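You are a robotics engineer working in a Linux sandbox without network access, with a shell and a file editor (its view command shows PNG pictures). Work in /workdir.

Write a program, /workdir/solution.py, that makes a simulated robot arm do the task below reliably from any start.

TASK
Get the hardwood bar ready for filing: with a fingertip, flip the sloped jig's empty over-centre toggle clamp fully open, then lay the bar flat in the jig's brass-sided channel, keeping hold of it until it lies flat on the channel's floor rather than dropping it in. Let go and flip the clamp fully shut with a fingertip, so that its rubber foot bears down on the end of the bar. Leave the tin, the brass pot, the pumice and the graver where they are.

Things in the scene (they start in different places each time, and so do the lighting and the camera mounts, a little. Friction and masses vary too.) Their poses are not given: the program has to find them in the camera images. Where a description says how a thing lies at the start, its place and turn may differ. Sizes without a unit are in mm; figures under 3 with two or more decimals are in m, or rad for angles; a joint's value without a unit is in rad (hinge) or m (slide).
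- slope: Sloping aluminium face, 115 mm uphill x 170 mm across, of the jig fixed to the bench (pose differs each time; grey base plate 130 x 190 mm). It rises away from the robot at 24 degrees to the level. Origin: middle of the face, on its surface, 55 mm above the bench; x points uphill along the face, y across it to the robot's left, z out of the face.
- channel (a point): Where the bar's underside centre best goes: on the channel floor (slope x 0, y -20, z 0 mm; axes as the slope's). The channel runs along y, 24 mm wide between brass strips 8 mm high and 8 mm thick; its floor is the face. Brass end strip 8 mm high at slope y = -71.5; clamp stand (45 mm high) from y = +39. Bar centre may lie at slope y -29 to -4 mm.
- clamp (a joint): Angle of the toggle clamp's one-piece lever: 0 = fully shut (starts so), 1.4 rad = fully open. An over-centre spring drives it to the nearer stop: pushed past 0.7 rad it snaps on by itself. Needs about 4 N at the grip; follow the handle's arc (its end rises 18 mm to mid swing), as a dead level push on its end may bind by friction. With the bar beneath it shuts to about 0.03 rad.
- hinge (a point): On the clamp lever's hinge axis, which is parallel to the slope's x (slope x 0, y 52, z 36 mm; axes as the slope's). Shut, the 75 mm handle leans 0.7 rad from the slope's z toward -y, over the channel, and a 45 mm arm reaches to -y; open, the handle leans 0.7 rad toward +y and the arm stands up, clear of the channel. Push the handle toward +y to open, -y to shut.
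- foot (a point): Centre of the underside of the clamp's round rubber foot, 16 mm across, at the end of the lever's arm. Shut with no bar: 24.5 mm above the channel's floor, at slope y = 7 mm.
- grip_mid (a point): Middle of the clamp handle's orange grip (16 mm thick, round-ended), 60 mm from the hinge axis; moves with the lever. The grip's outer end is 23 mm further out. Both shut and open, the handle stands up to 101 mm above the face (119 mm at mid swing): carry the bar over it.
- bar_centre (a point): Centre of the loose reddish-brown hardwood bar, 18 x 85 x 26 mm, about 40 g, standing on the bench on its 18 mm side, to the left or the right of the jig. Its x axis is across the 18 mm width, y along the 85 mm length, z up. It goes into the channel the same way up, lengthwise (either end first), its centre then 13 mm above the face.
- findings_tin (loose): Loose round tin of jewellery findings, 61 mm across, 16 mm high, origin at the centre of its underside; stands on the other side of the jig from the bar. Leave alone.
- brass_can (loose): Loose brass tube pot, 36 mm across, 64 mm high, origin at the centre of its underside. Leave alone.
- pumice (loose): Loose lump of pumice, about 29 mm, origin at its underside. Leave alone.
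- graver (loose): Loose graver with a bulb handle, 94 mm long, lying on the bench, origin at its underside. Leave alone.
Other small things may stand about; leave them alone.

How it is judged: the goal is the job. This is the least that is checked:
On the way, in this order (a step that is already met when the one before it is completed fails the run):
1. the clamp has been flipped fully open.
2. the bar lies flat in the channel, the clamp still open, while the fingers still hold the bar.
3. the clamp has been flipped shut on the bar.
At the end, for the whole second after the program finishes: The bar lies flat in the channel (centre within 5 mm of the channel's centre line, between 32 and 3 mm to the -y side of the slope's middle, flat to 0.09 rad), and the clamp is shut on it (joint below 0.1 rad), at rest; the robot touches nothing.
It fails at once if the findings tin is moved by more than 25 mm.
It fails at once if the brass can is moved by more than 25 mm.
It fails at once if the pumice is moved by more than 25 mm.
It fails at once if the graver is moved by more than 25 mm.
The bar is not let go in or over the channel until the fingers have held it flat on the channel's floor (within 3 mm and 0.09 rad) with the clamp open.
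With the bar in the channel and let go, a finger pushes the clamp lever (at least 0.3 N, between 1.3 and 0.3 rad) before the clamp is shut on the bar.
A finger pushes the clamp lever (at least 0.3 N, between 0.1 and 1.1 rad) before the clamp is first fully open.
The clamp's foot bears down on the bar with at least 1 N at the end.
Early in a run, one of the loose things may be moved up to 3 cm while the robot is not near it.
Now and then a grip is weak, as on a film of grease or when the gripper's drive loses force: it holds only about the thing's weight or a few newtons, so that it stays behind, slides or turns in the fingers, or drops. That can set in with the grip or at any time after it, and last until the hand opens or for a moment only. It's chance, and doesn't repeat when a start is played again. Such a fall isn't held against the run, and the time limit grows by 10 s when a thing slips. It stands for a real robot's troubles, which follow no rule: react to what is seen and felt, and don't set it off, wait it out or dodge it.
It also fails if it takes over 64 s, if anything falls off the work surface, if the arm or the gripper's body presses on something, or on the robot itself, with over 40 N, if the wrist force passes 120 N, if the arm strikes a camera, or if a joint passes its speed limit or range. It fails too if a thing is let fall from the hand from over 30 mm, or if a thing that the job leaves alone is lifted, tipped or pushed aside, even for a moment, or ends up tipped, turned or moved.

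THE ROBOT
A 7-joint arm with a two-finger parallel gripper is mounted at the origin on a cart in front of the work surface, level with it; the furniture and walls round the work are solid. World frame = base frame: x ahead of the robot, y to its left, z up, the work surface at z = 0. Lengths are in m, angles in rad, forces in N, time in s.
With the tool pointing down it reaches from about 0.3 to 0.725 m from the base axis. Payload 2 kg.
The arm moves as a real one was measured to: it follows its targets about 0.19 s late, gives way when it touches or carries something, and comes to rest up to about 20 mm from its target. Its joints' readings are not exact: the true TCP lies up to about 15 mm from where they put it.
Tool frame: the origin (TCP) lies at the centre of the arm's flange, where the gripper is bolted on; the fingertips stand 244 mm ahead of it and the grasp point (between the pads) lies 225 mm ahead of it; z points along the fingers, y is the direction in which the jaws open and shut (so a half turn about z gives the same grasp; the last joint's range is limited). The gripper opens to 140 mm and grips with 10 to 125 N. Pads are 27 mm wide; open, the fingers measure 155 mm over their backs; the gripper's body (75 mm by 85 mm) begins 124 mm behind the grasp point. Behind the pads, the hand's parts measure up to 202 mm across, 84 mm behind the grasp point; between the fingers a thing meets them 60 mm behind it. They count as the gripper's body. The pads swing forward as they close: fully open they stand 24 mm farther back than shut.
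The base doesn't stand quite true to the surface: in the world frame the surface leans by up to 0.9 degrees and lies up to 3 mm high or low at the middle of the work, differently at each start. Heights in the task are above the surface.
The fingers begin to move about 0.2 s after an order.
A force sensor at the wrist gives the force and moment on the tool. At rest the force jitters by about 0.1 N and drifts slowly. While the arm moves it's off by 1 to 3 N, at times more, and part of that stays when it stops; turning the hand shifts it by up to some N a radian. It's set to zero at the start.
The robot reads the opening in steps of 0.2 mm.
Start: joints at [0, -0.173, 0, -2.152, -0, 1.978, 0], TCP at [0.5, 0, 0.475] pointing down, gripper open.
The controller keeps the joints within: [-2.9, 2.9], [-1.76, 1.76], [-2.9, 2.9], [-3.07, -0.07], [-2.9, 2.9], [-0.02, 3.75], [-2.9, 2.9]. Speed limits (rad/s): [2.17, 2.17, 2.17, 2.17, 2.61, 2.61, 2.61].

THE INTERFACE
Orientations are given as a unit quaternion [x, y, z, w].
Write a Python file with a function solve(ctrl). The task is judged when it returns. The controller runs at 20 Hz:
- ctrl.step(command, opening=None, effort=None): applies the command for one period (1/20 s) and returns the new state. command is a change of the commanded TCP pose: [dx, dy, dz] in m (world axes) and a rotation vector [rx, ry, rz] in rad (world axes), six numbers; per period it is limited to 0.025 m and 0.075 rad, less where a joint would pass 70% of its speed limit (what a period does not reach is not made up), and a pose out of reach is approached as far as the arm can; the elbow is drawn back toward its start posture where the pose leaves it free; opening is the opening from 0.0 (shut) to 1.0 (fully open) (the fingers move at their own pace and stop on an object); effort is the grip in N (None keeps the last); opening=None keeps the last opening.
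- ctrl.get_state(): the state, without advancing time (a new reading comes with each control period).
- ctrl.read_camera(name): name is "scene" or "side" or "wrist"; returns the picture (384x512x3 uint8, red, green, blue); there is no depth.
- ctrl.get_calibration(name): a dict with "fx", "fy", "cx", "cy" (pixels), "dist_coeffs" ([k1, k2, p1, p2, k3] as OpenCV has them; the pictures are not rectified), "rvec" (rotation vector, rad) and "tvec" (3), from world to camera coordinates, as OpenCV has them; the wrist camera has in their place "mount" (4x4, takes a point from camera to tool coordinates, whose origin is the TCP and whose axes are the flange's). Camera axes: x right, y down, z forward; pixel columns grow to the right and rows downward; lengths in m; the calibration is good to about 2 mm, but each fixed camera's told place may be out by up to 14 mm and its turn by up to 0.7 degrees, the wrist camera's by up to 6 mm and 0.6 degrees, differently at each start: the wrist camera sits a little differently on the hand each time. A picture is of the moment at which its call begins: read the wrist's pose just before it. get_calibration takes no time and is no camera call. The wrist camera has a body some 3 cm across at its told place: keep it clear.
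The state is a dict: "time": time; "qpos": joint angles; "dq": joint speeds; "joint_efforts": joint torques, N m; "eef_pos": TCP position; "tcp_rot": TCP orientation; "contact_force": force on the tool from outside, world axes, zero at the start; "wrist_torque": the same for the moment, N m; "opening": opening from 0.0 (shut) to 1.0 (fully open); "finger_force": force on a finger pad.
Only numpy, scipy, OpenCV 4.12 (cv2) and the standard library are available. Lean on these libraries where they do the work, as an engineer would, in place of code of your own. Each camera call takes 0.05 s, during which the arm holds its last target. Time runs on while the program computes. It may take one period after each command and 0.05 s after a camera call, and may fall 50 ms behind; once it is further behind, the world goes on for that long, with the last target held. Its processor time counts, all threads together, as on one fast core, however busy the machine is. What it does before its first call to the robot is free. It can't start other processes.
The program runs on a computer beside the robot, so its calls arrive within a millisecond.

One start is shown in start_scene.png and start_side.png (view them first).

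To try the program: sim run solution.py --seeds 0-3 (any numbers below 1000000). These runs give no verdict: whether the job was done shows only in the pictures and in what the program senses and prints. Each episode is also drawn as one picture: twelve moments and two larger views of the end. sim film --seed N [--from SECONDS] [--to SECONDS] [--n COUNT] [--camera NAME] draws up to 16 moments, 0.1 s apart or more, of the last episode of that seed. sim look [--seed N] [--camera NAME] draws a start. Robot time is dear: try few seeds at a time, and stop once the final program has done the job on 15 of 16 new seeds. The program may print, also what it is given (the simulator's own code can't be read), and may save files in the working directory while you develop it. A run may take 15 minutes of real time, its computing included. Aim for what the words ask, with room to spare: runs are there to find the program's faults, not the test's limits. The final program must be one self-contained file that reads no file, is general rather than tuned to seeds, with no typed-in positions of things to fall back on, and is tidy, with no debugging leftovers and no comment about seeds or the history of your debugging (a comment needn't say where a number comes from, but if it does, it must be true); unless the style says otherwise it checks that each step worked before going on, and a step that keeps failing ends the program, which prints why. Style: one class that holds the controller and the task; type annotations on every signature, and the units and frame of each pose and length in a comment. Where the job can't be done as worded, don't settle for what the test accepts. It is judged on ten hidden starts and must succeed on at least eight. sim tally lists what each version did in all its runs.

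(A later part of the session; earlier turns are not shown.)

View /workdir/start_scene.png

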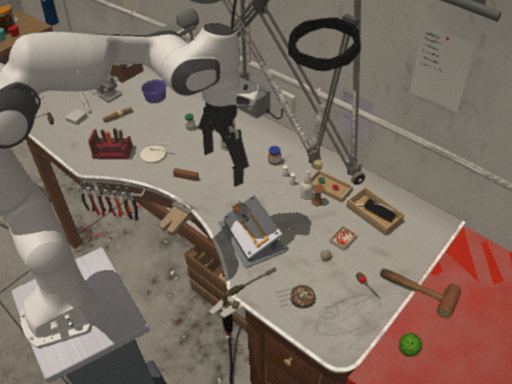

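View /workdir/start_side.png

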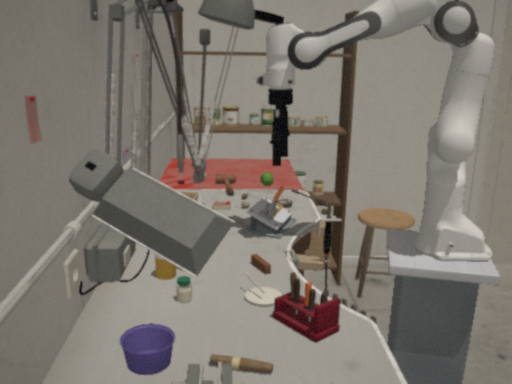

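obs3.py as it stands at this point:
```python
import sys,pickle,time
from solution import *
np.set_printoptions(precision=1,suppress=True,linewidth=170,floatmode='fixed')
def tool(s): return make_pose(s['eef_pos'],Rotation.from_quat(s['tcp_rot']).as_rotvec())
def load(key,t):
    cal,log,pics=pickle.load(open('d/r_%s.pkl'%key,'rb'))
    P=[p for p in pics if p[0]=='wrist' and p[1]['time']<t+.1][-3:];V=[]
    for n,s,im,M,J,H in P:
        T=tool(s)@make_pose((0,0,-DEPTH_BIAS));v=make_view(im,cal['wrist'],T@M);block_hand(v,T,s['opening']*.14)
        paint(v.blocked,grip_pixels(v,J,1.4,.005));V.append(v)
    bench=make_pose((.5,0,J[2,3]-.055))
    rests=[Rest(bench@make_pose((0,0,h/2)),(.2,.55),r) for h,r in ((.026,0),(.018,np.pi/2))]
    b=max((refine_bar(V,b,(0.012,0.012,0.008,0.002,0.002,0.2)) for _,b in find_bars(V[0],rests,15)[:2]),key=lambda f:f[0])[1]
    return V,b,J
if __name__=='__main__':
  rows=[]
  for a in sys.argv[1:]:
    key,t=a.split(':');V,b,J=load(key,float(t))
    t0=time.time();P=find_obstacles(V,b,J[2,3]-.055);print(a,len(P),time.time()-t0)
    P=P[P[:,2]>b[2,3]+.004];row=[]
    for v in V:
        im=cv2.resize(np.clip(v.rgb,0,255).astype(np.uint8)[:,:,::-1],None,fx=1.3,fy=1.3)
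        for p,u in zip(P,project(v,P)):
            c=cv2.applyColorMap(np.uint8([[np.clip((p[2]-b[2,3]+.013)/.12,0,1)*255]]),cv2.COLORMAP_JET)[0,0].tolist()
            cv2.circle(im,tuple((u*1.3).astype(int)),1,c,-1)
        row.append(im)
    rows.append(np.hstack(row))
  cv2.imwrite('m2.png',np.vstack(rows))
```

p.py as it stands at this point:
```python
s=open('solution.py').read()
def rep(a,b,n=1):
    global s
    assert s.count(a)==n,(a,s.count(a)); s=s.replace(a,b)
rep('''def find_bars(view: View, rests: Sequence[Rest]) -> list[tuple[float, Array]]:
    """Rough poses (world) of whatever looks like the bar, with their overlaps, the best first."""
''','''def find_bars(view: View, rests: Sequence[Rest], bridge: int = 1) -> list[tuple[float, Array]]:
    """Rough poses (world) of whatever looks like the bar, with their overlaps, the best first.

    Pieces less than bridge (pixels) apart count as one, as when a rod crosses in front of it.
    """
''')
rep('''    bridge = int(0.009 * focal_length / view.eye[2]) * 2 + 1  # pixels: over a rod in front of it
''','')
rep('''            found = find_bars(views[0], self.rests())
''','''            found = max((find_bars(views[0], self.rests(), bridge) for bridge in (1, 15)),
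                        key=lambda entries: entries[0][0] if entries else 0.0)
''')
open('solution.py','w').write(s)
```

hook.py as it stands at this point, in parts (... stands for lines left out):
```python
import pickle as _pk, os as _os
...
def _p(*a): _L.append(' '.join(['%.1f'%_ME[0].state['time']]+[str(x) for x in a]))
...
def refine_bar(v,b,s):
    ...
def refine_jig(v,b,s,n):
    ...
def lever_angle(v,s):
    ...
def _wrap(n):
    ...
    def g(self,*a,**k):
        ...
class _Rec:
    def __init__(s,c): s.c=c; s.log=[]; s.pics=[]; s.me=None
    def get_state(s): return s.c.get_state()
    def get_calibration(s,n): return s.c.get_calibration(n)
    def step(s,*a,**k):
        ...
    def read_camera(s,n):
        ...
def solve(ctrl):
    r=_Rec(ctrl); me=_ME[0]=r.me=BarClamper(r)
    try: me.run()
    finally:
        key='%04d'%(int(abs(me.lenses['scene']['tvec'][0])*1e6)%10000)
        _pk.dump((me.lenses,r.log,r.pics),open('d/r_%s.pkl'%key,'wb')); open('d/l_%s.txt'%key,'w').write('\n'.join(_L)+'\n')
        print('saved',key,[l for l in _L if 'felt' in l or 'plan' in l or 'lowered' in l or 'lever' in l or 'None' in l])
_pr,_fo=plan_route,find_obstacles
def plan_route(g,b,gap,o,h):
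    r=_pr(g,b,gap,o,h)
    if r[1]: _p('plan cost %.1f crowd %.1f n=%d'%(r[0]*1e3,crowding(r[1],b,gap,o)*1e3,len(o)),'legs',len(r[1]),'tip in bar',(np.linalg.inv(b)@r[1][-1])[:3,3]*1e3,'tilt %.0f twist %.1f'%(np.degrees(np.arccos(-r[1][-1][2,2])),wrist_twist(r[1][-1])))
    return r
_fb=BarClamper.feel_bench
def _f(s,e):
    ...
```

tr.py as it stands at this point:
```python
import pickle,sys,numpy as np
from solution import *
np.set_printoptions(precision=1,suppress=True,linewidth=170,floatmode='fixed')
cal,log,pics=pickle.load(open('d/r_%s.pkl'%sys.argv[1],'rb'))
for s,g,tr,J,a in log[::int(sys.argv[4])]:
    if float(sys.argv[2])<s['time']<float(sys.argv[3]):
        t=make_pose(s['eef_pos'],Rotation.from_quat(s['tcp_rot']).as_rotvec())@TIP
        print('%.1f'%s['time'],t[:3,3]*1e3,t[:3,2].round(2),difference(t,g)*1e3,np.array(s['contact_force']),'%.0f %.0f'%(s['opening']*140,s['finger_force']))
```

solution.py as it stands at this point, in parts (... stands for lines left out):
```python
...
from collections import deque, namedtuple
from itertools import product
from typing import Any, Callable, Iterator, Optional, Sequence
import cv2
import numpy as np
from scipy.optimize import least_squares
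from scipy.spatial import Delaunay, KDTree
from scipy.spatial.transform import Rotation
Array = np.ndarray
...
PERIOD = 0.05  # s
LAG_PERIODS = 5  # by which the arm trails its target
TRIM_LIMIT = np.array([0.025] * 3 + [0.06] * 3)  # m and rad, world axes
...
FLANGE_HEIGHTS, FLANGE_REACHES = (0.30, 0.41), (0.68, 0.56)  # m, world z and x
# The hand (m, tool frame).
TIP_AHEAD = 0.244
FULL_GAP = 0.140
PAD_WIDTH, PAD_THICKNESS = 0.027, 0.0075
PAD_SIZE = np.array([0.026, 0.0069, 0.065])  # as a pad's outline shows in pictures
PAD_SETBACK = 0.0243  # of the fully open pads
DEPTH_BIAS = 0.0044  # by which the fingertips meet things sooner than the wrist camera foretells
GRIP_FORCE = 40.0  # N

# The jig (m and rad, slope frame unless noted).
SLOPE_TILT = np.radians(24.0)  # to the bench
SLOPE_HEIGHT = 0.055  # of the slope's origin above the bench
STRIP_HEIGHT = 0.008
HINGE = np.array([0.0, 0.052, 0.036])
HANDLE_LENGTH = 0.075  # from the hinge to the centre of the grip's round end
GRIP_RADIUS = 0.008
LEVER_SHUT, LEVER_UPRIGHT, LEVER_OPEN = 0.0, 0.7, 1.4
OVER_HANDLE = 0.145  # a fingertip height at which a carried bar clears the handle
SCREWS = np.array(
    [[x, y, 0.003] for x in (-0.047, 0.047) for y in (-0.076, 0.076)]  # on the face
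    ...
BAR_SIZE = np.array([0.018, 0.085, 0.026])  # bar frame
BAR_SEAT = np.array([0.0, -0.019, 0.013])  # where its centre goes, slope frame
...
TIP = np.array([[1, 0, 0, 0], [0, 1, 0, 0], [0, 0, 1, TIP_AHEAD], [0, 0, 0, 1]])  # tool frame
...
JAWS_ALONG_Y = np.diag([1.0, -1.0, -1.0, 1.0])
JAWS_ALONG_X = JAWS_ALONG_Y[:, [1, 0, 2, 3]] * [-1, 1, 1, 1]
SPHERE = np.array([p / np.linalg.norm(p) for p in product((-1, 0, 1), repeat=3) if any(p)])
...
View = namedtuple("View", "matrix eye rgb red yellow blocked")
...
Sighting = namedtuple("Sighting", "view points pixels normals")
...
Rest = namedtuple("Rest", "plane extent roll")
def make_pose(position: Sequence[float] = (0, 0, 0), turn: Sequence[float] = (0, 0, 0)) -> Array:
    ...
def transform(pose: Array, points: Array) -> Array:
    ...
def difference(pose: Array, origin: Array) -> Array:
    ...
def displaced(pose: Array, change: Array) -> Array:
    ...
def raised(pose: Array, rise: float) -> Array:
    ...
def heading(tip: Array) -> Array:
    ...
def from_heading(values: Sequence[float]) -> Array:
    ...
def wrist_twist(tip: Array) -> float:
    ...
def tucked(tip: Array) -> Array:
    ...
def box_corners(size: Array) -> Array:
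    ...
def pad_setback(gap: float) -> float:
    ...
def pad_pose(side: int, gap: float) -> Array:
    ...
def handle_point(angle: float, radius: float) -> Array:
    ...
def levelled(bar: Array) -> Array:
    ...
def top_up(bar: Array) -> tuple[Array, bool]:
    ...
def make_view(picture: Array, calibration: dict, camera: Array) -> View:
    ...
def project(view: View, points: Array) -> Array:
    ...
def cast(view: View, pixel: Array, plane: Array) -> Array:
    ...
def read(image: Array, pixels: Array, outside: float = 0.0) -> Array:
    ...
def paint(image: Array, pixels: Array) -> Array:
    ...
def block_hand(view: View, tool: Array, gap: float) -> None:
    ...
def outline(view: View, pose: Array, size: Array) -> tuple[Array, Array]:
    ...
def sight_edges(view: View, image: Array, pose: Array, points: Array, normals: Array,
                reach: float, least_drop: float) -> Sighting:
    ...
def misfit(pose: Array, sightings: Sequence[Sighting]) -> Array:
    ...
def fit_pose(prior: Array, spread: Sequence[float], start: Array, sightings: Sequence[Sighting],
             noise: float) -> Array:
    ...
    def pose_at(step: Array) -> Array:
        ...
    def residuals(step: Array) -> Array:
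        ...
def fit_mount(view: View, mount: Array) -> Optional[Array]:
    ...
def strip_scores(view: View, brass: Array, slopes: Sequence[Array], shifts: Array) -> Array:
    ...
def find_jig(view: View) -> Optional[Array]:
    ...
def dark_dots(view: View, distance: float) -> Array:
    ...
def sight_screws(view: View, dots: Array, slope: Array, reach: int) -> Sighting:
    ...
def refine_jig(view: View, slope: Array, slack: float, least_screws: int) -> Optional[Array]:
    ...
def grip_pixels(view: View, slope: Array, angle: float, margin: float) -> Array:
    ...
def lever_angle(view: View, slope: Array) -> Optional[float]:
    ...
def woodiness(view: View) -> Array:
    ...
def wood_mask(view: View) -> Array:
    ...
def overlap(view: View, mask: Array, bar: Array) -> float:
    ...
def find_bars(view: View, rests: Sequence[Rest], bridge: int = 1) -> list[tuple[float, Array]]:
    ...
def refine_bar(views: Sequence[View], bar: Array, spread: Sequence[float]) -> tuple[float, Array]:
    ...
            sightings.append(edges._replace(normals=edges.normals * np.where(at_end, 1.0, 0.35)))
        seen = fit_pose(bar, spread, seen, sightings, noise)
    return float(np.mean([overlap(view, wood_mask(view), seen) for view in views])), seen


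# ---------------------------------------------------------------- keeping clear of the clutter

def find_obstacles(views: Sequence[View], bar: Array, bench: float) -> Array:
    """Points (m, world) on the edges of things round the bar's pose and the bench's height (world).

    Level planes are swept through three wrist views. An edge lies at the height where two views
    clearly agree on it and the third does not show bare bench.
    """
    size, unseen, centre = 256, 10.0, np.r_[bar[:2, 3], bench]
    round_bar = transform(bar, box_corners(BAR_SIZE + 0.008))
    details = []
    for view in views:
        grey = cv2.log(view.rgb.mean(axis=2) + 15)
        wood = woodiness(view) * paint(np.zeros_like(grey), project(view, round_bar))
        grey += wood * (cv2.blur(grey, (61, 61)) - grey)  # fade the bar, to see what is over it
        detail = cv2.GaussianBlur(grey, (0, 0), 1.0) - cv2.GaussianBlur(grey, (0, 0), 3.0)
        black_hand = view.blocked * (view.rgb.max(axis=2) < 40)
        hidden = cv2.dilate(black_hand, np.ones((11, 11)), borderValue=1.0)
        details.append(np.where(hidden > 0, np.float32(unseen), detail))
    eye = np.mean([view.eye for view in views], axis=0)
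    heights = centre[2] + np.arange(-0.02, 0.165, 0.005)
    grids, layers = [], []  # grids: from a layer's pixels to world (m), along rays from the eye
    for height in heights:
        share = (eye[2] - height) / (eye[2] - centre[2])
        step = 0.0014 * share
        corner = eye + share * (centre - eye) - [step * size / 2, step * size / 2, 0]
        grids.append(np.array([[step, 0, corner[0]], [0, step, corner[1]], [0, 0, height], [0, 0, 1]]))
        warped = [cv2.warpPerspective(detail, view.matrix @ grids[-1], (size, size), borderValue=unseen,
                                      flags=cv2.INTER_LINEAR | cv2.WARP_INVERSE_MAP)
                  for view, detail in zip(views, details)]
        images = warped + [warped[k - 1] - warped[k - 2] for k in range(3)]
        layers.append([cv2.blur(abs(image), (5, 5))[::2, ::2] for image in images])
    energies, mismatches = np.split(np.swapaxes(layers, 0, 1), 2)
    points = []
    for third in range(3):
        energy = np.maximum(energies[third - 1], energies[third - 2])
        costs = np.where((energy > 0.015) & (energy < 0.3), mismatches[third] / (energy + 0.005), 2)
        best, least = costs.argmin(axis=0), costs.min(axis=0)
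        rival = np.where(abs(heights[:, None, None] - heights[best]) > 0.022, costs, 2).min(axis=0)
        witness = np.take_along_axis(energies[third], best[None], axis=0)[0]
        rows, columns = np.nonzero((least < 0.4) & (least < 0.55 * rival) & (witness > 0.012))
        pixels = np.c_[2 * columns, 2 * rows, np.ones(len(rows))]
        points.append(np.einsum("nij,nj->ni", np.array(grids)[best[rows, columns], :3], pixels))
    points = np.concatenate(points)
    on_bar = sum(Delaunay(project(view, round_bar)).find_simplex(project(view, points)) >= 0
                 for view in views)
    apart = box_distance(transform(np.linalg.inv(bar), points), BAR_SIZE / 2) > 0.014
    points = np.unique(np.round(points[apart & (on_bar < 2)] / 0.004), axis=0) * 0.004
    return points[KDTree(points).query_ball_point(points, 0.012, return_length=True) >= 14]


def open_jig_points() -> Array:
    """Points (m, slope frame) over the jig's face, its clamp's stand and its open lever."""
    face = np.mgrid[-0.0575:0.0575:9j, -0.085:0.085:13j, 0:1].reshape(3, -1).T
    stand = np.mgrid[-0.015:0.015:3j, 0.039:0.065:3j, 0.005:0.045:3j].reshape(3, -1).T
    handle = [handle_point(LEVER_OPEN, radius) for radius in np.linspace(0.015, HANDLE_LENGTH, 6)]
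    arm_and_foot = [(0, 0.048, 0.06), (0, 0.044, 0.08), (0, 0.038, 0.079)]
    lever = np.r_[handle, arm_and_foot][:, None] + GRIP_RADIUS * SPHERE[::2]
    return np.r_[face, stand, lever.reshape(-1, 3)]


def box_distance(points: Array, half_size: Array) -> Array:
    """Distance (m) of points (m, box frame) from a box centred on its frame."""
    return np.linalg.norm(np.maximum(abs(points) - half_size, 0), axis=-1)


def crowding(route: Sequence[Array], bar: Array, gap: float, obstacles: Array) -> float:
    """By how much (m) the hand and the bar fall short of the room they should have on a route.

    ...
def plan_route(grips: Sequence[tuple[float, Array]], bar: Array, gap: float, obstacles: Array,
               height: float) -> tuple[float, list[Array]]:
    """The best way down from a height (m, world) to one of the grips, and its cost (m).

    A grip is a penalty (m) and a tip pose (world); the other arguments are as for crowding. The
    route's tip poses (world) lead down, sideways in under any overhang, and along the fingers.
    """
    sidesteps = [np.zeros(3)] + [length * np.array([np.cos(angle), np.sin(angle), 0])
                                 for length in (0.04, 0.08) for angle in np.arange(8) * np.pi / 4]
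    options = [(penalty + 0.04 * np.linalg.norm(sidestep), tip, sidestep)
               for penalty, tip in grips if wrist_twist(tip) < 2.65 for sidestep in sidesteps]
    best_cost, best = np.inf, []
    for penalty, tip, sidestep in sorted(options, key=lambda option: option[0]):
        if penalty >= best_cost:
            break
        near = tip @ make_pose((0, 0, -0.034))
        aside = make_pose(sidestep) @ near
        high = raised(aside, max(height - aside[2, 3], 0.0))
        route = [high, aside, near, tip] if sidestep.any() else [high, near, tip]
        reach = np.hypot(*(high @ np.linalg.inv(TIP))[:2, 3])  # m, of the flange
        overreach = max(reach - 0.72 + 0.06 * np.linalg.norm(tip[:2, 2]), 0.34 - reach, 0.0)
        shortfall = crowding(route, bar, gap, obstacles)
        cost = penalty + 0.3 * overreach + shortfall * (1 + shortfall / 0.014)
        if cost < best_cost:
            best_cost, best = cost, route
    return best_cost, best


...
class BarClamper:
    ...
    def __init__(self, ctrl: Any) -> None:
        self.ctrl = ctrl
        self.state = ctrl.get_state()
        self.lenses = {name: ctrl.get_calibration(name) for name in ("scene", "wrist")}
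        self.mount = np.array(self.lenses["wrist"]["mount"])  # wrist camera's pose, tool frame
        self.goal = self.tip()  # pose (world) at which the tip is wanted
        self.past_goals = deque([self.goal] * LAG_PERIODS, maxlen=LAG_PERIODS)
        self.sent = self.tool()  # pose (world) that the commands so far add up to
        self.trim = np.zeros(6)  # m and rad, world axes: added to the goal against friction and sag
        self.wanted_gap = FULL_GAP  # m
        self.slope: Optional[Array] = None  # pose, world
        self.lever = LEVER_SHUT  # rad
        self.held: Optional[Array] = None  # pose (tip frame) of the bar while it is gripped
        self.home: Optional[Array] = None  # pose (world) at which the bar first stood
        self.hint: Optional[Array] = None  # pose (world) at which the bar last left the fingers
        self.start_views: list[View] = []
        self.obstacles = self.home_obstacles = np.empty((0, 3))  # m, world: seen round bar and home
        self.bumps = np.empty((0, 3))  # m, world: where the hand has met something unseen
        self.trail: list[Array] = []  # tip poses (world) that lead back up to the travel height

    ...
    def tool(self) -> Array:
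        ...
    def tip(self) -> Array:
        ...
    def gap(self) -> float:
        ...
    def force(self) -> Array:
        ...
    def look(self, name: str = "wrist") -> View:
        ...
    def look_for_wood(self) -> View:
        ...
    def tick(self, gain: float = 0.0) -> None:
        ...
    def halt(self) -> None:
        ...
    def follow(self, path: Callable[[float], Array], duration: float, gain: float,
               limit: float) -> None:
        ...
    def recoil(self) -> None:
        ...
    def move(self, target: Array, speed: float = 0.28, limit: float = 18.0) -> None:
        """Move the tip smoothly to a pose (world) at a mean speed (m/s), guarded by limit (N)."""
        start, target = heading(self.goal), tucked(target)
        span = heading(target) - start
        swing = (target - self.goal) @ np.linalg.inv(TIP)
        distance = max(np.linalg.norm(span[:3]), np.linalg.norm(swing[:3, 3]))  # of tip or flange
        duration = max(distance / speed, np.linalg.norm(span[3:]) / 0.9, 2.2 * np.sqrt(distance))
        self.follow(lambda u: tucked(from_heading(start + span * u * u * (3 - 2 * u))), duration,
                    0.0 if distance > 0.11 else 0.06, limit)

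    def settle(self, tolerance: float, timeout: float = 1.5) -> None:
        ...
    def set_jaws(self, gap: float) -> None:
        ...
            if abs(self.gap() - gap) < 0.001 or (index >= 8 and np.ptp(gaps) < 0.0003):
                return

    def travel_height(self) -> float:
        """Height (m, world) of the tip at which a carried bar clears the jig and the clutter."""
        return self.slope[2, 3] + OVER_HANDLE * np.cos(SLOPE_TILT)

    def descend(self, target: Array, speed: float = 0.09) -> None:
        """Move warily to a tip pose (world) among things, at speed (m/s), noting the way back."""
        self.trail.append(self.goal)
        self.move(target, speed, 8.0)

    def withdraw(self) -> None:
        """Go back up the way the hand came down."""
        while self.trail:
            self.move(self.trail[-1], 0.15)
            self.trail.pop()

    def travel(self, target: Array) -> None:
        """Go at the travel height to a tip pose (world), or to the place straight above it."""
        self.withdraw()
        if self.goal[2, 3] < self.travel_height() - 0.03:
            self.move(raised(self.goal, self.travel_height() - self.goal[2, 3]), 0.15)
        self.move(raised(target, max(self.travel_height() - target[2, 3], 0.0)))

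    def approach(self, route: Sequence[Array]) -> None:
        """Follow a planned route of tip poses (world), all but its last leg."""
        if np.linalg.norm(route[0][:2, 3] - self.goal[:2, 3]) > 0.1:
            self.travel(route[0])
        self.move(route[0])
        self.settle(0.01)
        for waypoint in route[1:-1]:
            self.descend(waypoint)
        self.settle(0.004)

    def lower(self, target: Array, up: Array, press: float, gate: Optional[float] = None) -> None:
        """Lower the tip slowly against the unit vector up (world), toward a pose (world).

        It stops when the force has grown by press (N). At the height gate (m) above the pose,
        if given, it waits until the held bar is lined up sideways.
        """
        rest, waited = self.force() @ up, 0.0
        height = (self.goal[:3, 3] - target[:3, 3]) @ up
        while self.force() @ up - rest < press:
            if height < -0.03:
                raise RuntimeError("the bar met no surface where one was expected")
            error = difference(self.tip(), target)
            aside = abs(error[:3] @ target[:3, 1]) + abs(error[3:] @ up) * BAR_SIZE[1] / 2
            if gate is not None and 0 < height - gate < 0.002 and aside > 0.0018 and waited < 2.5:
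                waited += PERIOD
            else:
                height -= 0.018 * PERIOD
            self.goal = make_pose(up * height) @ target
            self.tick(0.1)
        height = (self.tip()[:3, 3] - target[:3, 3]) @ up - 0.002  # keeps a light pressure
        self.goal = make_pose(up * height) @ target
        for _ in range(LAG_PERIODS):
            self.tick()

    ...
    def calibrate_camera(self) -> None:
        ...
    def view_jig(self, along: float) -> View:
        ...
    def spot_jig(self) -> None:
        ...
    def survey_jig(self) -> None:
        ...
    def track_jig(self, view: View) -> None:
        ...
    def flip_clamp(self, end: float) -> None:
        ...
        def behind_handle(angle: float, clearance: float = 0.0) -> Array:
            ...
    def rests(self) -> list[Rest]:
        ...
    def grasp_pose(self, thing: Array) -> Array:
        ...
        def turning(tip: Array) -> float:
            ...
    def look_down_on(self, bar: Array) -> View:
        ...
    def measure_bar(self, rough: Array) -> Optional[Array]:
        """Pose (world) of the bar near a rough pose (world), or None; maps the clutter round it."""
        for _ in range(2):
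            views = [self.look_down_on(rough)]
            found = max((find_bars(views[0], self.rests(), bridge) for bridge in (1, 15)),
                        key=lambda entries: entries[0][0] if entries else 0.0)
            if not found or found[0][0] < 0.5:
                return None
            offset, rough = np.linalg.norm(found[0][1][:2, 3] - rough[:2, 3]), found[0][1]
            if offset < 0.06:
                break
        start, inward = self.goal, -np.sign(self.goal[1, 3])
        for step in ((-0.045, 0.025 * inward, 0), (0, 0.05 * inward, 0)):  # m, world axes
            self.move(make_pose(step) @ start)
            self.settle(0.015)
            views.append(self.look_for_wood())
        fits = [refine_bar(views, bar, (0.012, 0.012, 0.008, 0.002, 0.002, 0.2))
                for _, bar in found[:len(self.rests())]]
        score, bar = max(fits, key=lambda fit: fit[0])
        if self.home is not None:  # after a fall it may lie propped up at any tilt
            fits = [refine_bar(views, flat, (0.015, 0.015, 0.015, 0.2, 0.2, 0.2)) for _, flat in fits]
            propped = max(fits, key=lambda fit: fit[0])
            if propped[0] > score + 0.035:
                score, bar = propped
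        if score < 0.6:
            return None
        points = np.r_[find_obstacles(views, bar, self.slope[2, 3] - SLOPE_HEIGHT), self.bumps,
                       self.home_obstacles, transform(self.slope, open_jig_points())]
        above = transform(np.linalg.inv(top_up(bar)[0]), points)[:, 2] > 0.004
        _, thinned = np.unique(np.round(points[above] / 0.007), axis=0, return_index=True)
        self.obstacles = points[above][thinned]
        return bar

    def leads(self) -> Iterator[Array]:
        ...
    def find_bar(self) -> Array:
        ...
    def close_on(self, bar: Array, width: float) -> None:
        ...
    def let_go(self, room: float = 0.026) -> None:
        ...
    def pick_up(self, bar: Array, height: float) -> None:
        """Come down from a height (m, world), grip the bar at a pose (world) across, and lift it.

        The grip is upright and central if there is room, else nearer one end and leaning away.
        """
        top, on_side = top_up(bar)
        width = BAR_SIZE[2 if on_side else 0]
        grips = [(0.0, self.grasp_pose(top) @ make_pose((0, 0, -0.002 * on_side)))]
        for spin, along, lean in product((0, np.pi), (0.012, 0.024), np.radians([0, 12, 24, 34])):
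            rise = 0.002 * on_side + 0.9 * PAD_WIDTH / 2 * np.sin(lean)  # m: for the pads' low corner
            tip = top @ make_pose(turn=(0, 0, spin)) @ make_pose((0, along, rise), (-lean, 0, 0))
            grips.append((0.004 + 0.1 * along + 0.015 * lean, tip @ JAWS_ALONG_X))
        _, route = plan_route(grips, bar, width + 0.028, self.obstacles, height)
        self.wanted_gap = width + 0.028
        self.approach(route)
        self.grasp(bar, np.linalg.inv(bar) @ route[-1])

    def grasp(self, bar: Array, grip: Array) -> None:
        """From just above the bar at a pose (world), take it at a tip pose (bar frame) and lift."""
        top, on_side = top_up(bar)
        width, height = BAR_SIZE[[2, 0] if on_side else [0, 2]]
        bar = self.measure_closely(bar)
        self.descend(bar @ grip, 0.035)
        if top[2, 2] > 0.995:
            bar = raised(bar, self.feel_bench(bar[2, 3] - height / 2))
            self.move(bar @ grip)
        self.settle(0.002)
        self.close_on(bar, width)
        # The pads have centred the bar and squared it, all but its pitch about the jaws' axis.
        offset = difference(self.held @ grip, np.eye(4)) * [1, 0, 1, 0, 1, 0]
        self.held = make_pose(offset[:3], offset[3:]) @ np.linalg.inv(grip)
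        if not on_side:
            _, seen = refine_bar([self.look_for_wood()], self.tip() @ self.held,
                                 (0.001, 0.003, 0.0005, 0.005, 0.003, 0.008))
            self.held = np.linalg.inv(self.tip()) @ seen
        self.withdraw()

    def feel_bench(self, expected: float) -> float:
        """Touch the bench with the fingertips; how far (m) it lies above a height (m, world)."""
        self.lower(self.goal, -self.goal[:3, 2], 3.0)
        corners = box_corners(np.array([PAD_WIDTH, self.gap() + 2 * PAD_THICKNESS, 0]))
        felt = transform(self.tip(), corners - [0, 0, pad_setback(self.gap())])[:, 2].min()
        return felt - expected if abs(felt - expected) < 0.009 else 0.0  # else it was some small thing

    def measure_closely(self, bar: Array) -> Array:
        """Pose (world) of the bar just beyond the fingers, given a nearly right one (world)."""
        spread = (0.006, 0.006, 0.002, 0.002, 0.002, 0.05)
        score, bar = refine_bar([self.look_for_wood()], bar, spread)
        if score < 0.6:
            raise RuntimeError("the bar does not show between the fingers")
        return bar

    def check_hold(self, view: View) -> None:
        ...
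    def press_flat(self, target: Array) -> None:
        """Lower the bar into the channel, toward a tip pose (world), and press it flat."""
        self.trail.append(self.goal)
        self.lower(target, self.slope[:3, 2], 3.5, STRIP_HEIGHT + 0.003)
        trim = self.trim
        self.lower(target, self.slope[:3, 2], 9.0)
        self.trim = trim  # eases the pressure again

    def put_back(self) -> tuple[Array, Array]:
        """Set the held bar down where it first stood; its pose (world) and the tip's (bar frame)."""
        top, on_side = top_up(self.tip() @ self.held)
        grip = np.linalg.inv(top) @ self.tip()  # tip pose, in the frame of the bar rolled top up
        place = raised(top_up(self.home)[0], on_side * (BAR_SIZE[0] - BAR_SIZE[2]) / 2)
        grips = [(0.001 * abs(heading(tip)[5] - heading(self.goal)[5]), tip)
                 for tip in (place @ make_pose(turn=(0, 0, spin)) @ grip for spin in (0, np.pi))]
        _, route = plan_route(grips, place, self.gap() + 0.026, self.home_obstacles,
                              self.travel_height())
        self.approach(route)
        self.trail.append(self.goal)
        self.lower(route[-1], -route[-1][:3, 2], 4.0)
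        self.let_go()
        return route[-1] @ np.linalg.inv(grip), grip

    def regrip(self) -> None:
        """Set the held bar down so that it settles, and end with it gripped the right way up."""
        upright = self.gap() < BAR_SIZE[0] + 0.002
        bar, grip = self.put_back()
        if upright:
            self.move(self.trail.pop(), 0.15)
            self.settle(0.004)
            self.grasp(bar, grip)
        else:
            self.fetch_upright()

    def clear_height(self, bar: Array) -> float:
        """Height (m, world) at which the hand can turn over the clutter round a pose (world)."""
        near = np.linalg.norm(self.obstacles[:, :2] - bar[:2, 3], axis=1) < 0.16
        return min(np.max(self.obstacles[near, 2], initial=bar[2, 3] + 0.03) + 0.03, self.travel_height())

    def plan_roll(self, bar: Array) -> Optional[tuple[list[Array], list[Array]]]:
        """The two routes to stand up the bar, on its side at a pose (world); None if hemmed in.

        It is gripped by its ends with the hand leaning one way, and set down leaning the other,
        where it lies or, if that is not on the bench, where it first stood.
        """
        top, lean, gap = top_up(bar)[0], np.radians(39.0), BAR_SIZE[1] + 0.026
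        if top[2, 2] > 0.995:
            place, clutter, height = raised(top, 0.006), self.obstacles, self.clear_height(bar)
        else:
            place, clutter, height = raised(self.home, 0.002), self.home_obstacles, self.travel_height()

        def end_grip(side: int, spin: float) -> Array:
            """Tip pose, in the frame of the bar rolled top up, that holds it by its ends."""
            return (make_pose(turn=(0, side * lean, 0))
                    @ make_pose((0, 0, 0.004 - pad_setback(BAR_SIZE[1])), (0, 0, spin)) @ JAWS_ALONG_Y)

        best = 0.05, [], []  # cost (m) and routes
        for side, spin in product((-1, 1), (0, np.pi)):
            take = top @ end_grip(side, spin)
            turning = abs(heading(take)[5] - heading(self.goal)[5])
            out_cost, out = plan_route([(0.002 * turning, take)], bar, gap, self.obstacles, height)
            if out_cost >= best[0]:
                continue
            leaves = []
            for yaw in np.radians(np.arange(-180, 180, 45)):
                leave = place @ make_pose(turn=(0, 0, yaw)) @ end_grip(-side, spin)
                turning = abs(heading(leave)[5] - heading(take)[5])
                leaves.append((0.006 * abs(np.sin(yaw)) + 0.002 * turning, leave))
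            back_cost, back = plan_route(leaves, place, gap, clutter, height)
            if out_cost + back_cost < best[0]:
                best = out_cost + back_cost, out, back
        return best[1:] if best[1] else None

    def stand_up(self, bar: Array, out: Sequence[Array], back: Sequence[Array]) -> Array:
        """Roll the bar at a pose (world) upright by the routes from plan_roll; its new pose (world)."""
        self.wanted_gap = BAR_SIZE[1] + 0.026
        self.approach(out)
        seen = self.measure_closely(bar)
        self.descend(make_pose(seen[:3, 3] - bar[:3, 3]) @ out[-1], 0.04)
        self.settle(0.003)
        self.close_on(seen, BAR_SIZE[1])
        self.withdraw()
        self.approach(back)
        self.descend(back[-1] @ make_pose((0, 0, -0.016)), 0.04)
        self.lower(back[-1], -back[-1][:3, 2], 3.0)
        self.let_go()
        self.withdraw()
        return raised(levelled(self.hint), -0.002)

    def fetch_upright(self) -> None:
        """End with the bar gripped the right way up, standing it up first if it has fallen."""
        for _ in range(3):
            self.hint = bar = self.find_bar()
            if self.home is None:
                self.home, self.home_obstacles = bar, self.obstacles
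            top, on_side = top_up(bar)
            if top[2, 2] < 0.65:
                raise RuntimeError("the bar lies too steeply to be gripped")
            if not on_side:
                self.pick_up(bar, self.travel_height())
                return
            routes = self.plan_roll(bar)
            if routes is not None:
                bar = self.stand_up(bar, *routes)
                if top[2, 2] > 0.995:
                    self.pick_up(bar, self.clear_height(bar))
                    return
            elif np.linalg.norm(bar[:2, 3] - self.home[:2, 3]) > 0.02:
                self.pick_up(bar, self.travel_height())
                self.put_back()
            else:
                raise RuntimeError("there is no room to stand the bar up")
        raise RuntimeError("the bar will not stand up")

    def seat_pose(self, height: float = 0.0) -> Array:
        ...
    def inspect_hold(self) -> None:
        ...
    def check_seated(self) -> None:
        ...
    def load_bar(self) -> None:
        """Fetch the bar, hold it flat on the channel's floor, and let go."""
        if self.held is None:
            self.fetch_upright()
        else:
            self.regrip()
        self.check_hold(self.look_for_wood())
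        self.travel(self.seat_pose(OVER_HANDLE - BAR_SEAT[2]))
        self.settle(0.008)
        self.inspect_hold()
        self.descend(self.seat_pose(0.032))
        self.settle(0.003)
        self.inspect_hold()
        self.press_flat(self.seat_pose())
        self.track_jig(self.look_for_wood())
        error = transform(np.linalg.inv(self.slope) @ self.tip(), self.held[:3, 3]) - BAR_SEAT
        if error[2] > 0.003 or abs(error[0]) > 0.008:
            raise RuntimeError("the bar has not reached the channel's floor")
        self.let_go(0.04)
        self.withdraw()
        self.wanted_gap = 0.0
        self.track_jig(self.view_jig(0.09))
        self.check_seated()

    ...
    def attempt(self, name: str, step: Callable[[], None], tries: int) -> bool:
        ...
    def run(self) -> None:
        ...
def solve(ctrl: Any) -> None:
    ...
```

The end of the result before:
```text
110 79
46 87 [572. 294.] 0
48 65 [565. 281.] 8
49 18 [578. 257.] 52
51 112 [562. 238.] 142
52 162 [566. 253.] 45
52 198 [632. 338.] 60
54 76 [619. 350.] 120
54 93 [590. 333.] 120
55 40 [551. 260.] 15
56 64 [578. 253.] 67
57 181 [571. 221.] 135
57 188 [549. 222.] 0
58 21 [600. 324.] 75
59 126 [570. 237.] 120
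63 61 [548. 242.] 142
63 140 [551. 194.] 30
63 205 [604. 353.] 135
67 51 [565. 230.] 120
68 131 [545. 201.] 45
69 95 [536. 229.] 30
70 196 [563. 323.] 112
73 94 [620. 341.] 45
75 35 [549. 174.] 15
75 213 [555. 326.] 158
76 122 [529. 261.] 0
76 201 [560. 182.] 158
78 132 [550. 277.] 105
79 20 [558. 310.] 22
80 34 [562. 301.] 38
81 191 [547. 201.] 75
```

```bash
cd /workdir && cat > off2.py <<'EOF'
from obs3 import *
import glob,re
for key in '5214 1424 6471 1793 9636 7459 2443 9950 7450 0826 1574'.split():
    L=open('d/l_%s.txt'%key).read().split('\n')
    i=[k for k,l in enumerate(L) if 'felt' in l][0]
    bars=[l for l in L[:i] if ' bar ' in l and 'plan' not in l]
    t3,tc=float(bars[-2].split()[0]),float(bars[-1].split()[0])
    z=float(re.findall(r'\[([^\]]*)\]',bars[-1])[0].split()[2])+float(L[i].split()[-1])
    V,b,J=load(key,t3)
    cal,log,pics=pickle.load(open('d/r_%s.pkl'%key,'rb'))
    n,s,im,M,J,H=min([p for p in pics if p[0]=='wrist'],key=lambda p:abs(p[1]['time']-tc))
    T=tool(s)@make_pose((0,0,-DEPTH_BIAS));v=make_view(im,cal['wrist'],T@M);block_hand(v,T,s['opening']*.14)
    print(key,'3view %.1f'%(b[2,3]*1e3-z),'jig %.1f'%((J[2,3]-.042)*1e3-z),['%.1f'%(refine_bar([v],b,(.006,.006,q,.002,.002,.05))[1][2,3]*1e3-z) for q in (.005,.002,.0014,.001)])
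EOF
python3 off2.py
```

```text
5214 3view -4.3 jig -1.3 ['-2.1', '-3.1', '-4.5', '-4.4']
1424 3view 0.8 jig 5.0 ['0.4', '0.5', '0.5', '0.6']
6471 3view -2.1 jig 2.1 ['0.7', '0.3', '-0.1', '-0.6']
1793 3view -1.9 jig -0.2 ['-0.0', '-0.2', '-0.5', '-0.8']
9636 3view -1.3 jig 2.6 ['-0.4', '-0.5', '-0.6', '-0.7']
7459 3view -2.5 jig -1.4 ['-0.4', '-0.7', '-1.0', '-1.4']
2443 3view 0.3 jig 2.3 ['1.1', '1.0', '0.9', '0.8']
9950 3view 2.5 jig 0.8 ['-4.9', '-3.5', '-2.2', '0.9']
7450 3view 0.4 jig 5.1 ['-1.9', '-1.6', '-1.3', '-0.9']
0826 3view 1.2 jig -4.6 ['0.4', '0.5', '0.6', '0.8']
1574 3view 1.9 jig -2.8 ['1.1', '1.2', '1.3', '1.5']
```

```bash
cd /workdir && cat > p.py <<'EOF'
s=open('solution.py').read()
def rep(a,b,n=1):
    global s
    assert s.count(a)==n,(a,s.count(a)); s=s.replace(a,b)
def between(a,b,new):
    global s
    i=s.index(a); j=s.index(b,i); s=s[:i]+new+s[j:]
between('    def feel_bench(','    def measure_closely(','')
rep('''        top, on_side = top_up(bar)
        width, height = BAR_SIZE[[2, 0] if on_side else [0, 2]]
''','''        on_side = top_up(bar)[1]
''')
rep('''        if top[2, 2] > 0.995:
            bar = raised(bar, self.feel_bench(bar[2, 3] - height / 2))
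            self.move(bar @ grip)
        self.settle(0.002)
        self.close_on(bar, width)''','''        self.settle(0.002)
        self.close_on(bar, BAR_SIZE[2 if on_side else 0])''')
rep('if error[2] > 0.003 or','if error[2] > 0.004 or')
between("        grips = [(0.0, self.grasp_pose(top)","        self.grasp(bar, np.linalg.inv(bar) @ route[-1])",'''        grips = [(0.0, self.grasp_pose(top) @ make_pose((0, 0, -GRIP_RISE)))]
        for spin, along, lean in product((0, np.pi), (0.012, 0.024, 0.033), np.radians([0, 12, 24, 34])):
            rise = GRIP_RISE + 0.7 * PAD_WIDTH / 2 * np.sin(lean)  # m: for the pads' low corner
            tip = top @ make_pose(turn=(0, 0, spin)) @ make_pose((0, along, rise), (-lean, 0, 0))
            grips.append((0.004 + 8 * along ** 2 + 0.015 * lean, tip @ JAWS_ALONG_X))
        self.wanted_gap = width + 0.026
        cost, route = plan_route(grips, bar, self.wanted_gap, self.obstacles, height)
        self.approach(route, cost)
''')
rep('''GRIP_FORCE = 40.0  # N
''','''GRIP_RISE = 0.0015  # of the fingertips above the bar's centre, to keep them off the brass strips
GRIP_FORCE = 40.0  # N
''')
# pace
between('    def descend(','    def travel(','''    def descend(self, target: Array, speed: float) -> None:
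        """Move warily to a tip pose (world) among things, at speed (m/s), noting the way back."""
        self.trail.append((self.goal, 1.6 * speed))
        self.move(target, speed, 8.0)

    def withdraw(self) -> None:
        """Go back up the way the hand came down."""
        while self.trail:
            self.move(*self.trail[-1])
            self.trail.pop()

''')
between('    def approach(','    def lower(','''    def approach(self, route: Sequence[Array], cost: float) -> None:
        """Follow a route of tip poses (world) but for its last leg, slowly if its cost (m) is high."""
        if np.linalg.norm(route[0][:2, 3] - self.goal[:2, 3]) > 0.1:
            self.travel(route[0])
        self.move(route[0])
        self.settle(0.01)
        for waypoint in route[1:-1]:
            self.descend(waypoint, 0.05 if cost > 0.006 else 0.09)
        self.settle(0.004)

''')
rep("0.0 if distance > 0.11 else 0.06, limit)","0.06 if distance < 0.11 or speed < 0.085 else 0.0, limit)")
rep("        self.trail: list[Array] = []  # tip poses (world) that lead back up to the travel height",
    "        self.trail: list[tuple[Array, float]] = []  # the way back up: tip poses (world) and m/s")
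rep('''        _, route = plan_route(grips, place, self.gap() + 0.026, self.home_obstacles,
                              self.travel_height())
        self.approach(route)
        self.trail.append(self.goal)
''','''        cost, route = plan_route(grips, place, self.gap() + 0.026, self.home_obstacles,
                                 self.travel_height())
        self.approach(route, cost)
        self.trail.append((self.goal, 0.06))
''')
rep('''        self.trail.append(self.goal)
        self.lower(target, self.slope''','''        self.trail.append((self.goal, 0.15))
        self.lower(target, self.slope''')
rep("self.move(self.trail.pop(), 0.15)","self.move(*self.trail.pop())")
rep("self.descend(self.seat_pose(0.032))","self.descend(self.seat_pose(0.032), 0.09)")
rep("best = 0.05, [], []  # cost (m) and routes","best = 0.05, [], []")
rep("return best[1:] if best[1] else None","return best if best[1] else None")
rep('''-> Optional[tuple[list[Array], list[Array]]]:
        """The two routes to stand up the bar, on its side at a pose (world); None if hemmed in.
''','''-> Optional[tuple[float, list[Array], list[Array]]]:
        """Cost (m) and two routes to stand up the bar, on its side at a pose (world), if there is room.
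''')
rep('def stand_up(self, bar: Array, out','def stand_up(self, bar: Array, cost: float, out')
rep('self.approach(out)','self.approach(out, cost / 4)');rep('self.approach(back)','self.approach(back, cost / 4)')
rep('''            routes = self.plan_roll(bar)
            if routes is not None:
                bar = self.stand_up(bar, *routes)''','''            plan = self.plan_roll(bar)
            if plan is not None:
                bar = self.stand_up(bar, *plan)''')
# planning
rep('''    """Distance (m) of points (m, box frame) from a box centred on its frame."""
    return np.linalg.norm(np.maximum(abs(points) - half_size, 0), axis=-1)''','''    """Distance (m) of points (m, box frame) from a box centred on its frame; negative inside."""
    beyond = abs(points) - half_size
    return np.linalg.norm(np.maximum(beyond, 0), axis=-1) + np.minimum(beyond.max(axis=-1), 0)''')
rep('''        overreach = max(reach - 0.72 + 0.06 * np.linalg.norm(tip[:2, 2]), 0.34 - reach, 0.0)
''','''        too_far = reach - 0.72 + 0.06 * np.linalg.norm(tip[:2, 2])
        too_near = 0.34 + 0.12 * tip[:2, 2] @ tip[:2, 3] / np.linalg.norm(tip[:2, 3]) - reach
''')
rep("penalty + 0.3 * overreach + shortfall","penalty + max(0.3 * too_far, too_near, 0.0) + shortfall")
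between("    on_bar = sum(Delaunay","def open_jig_points",'''    on_bar = sum(Delaunay(project(view, round_bar)).find_simplex(project(view, points)) >= 0
                 for view in views)
    apart = box_distance(transform(np.linalg.inv(bar), points), BAR_SIZE / 2) > 0.014
    points = np.unique(np.round(points[apart & (on_bar < 2)] / 0.004), axis=0) * 0.004
    return points[KDTree(points).query_ball_point(points, 0.012, return_length=True) >= 14]


def complete_obstacles(edges: Array, view: View, bar: Array, bench: float) -> Array:
    """Points (m, world) on the edges of things, with more where those things must be too.

    Low things are taken as solid down to the bench's height (m, world). Whatever hides part of the
    bar at its pose (world) is taken to be as high as the edges next to it.
    """
    low = edges[edges[:, 2] < bench + 0.075]
    columns = [np.minimum(low, [np.inf, np.inf, bench + height]) for height in (0.025, 0.045)]
    shape = paint(np.zeros_like(view.blocked), project(view, transform(bar, box_corners(BAR_SIZE))))
    hidden = cv2.erode(shape, np.ones((7, 7))) * (1 - view.blocked) * (1 - wood_mask(view))
    rays = np.reshape([cast(view, pixel, make_pose((0, 0, bench + height)))
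                       for pixel in np.argwhere(hidden)[::4, ::-1]
                       for height in np.arange(0.045, 0.13, 0.01)], (-1, 3))
    beside = KDTree(edges[edges[:, 2] > bench + 0.045]).query(rays)[0] < 0.035
    return np.concatenate([edges, *columns, rays[beside]])


''')
rep('''        points = np.r_[find_obstacles(views, bar, self.slope[2, 3] - SLOPE_HEIGHT), self.bumps,
                       self.home_obstacles, transform(self.slope, open_jig_points())]
        above = transform(np.linalg.inv(top_up(bar)[0]), points)[:, 2] > 0.004
        _, thinned = np.unique(np.round(points[above] / 0.007), axis=0, return_index=True)
        self.obstacles = points[above][thinned]
        return bar
''','''        self.map_clutter(views, bar)
        return bar

    def map_clutter(self, views: Sequence[View], bar: Array) -> None:
        """Note all that stands in the hand's way round the bar at a pose (world)."""
        bench = self.slope[2, 3] - SLOPE_HEIGHT
        seen = complete_obstacles(find_edges(views, bar, bench), views[0], bar, bench)
        points = np.r_[seen, self.bumps, self.home_obstacles, transform(self.slope, open_jig_points())]
        points = points[transform(np.linalg.inv(top_up(bar)[0]), points)[:, 2] > 0.004]
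        self.obstacles = points[np.unique(np.round(points / 0.007), axis=0, return_index=True)[1]]
''')
rep('def find_obstacles(','def find_edges(')
open('solution.py','w').write(s)
h=open('hook.py').read()
h=h[:h.index('_fb=Bar')].replace('_pr,_fo=plan_route,find_obstacles','_pr=plan_route')
open('hook.py','w').write(h)
EOF
python3 p.py; cat > off3.py <<'EOF'
from obs3 import *
import solution
class Stop(Exception): pass
pr=solution.plan_route
def plan(g,b,gap,o,h):
    t0=time.time();c,r=pr(g,b,gap,o,h);side=(r[0][:2,3]-r[-2][:2,3])*1e3
    print('   cost %.1f crowd %.1f n=%d'%(c*1e3,crowding(r,b,gap,o)*1e3,len(o)),'side',side,'tip',(np.linalg.inv(b)@r[-1])[:3,3]*1e3,'tilt %.0f twist %.1f t=%.2f'%(np.degrees(np.arccos(-r[-1][2,2])),wrist_twist(r[-1]),time.time()-t0))
    global R;R=r;raise Stop
solution.plan_route=plan
tiles=[]
for a in sys.argv[1:]:
    key,t=a.split(':');V,b,J=load(key,float(t));print(a)
    me=BarClamper.__new__(BarClamper);me.slope=J;me.bumps=me.home_obstacles=np.empty((0,3));me.goal=levelled(b)@JAWS_ALONG_X
    me.map_clutter(V,b)
    try: me.pick_up(b,me.travel_height())
    except Stop: pass
    im=np.full((480,480,3),255,np.uint8);f=lambda p:(np.stack([p[...,1]-b[1,3],p[...,0]-b[0,3]],-1)*1600+240).astype(int)
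    o=me.obstacles[np.argsort(me.obstacles[:,2])]
    for p in o: cv2.circle(im,tuple(f(p).tolist()),3,cv2.applyColorMap(np.uint8([[np.clip((p[2]-b[2,3]+.013)/.12,0,1)*255]]),cv2.COLORMAP_JET)[0,0].tolist(),-1)
    box=lambda P,s,c:cv2.polylines(im,[cv2.convexHull(f(transform(P,box_corners(np.array(s)))).astype(np.int32))],True,c,1)
    box(b,BAR_SIZE,(0,0,160))
    for back,*h in ((.025,.0135,.0295,.025),(.058,.016,.042,.013),(.105,.02,.064,.045)): box(R[-1]@make_pose((0,0,-back)),2*np.array(h),(0,0,0))
    cv2.line(im,tuple(f(R[0][:3,3]).tolist()),tuple(f(R[-2][:3,3]).tolist()),(255,0,255),2);cv2.putText(im,a,(5,20),0,.6,(0,0,0),2)
    tiles.append(im)
while len(tiles)%4: tiles.append(tiles[0]*0)
cv2.imwrite('m2.png',np.vstack([np.hstack(tiles[i:i+4]) for i in range(0,len(tiles),4)]))
EOF
sed -i 's/find_obstacles/find_edges/' obs3.py; python3 off3.py 2443:10.7 9950:10.6 7450:10.7 6471:9.9 1793:22.2 1793:10 5214:10.1 1424:10.6 9636:10.2 7459:11.6 0826:11.2 1574:10.8
```

View /workdir/m2.png

```text
2443:10.7
   cost 44.4 crowd 17.0 n=1159 side [ 0.0 40.0] tip [ -0.0 -12.0   1.5] tilt 0 twist 1.9 t=3.05
9950:10.6
   cost 51.5 crowd 10.8 n=923 side [0.0 0.0] tip [  0.0 -33.0   6.8] tilt 34 twist 0.3 t=1.43
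7450:10.7
   cost 54.0 crowd 14.9 n=925 side [-40.0   0.0] tip [-0.0 33.0  6.8] tilt 34 twist 2.2 t=2.57
6471:9.9
   cost 15.9 crowd 2.2 n=1109 side [40.0  0.0] tip [ -0.0 -24.0   3.5] tilt 12 twist 0.0 t=1.13
1793:22.2
   cost 94.8 crowd 30.1 n=861 side [0.0 0.0] tip [0.0 0.0 1.5] tilt 0 twist 0.1 t=1.85
1793:10
   cost 0.0 crowd 0.0 n=514 side [0.0 0.0] tip [0.0 0.0 1.5] tilt 0 twist 0.2 t=0.01
5214:10.1
   cost 0.0 crowd 0.0 n=620 side [0.0 0.0] tip [0.0 0.0 1.5] tilt 0 twist 0.5 t=0.01
1424:10.6
   cost 0.0 crowd 0.0 n=542 side [0.0 0.0] tip [0.0 0.0 1.5] tilt 0 twist 0.6 t=0.01
9636:10.2
   cost 0.0 crowd 0.0 n=793 side [0.0 0.0] tip [-0.0  0.0  1.5] tilt 0 twist 0.2 t=0.01
7459:11.6
   cost 0.0 crowd 0.0 n=432 side [0.0 0.0] tip [0.0 0.0 1.5] tilt 0 twist 0.0 t=0.01
0826:11.2
   cost 0.0 crowd 0.0 n=833 side [0.0 0.0] tip [0.0 0.0 1.5] tilt 0 twist 2.3 t=0.01
1574:10.8
   cost 0.0 crowd 0.0 n=733 side [0.0 0.0] tip [0.0 0.0 1.5] tilt 0 twist 1.8 t=0.02
```

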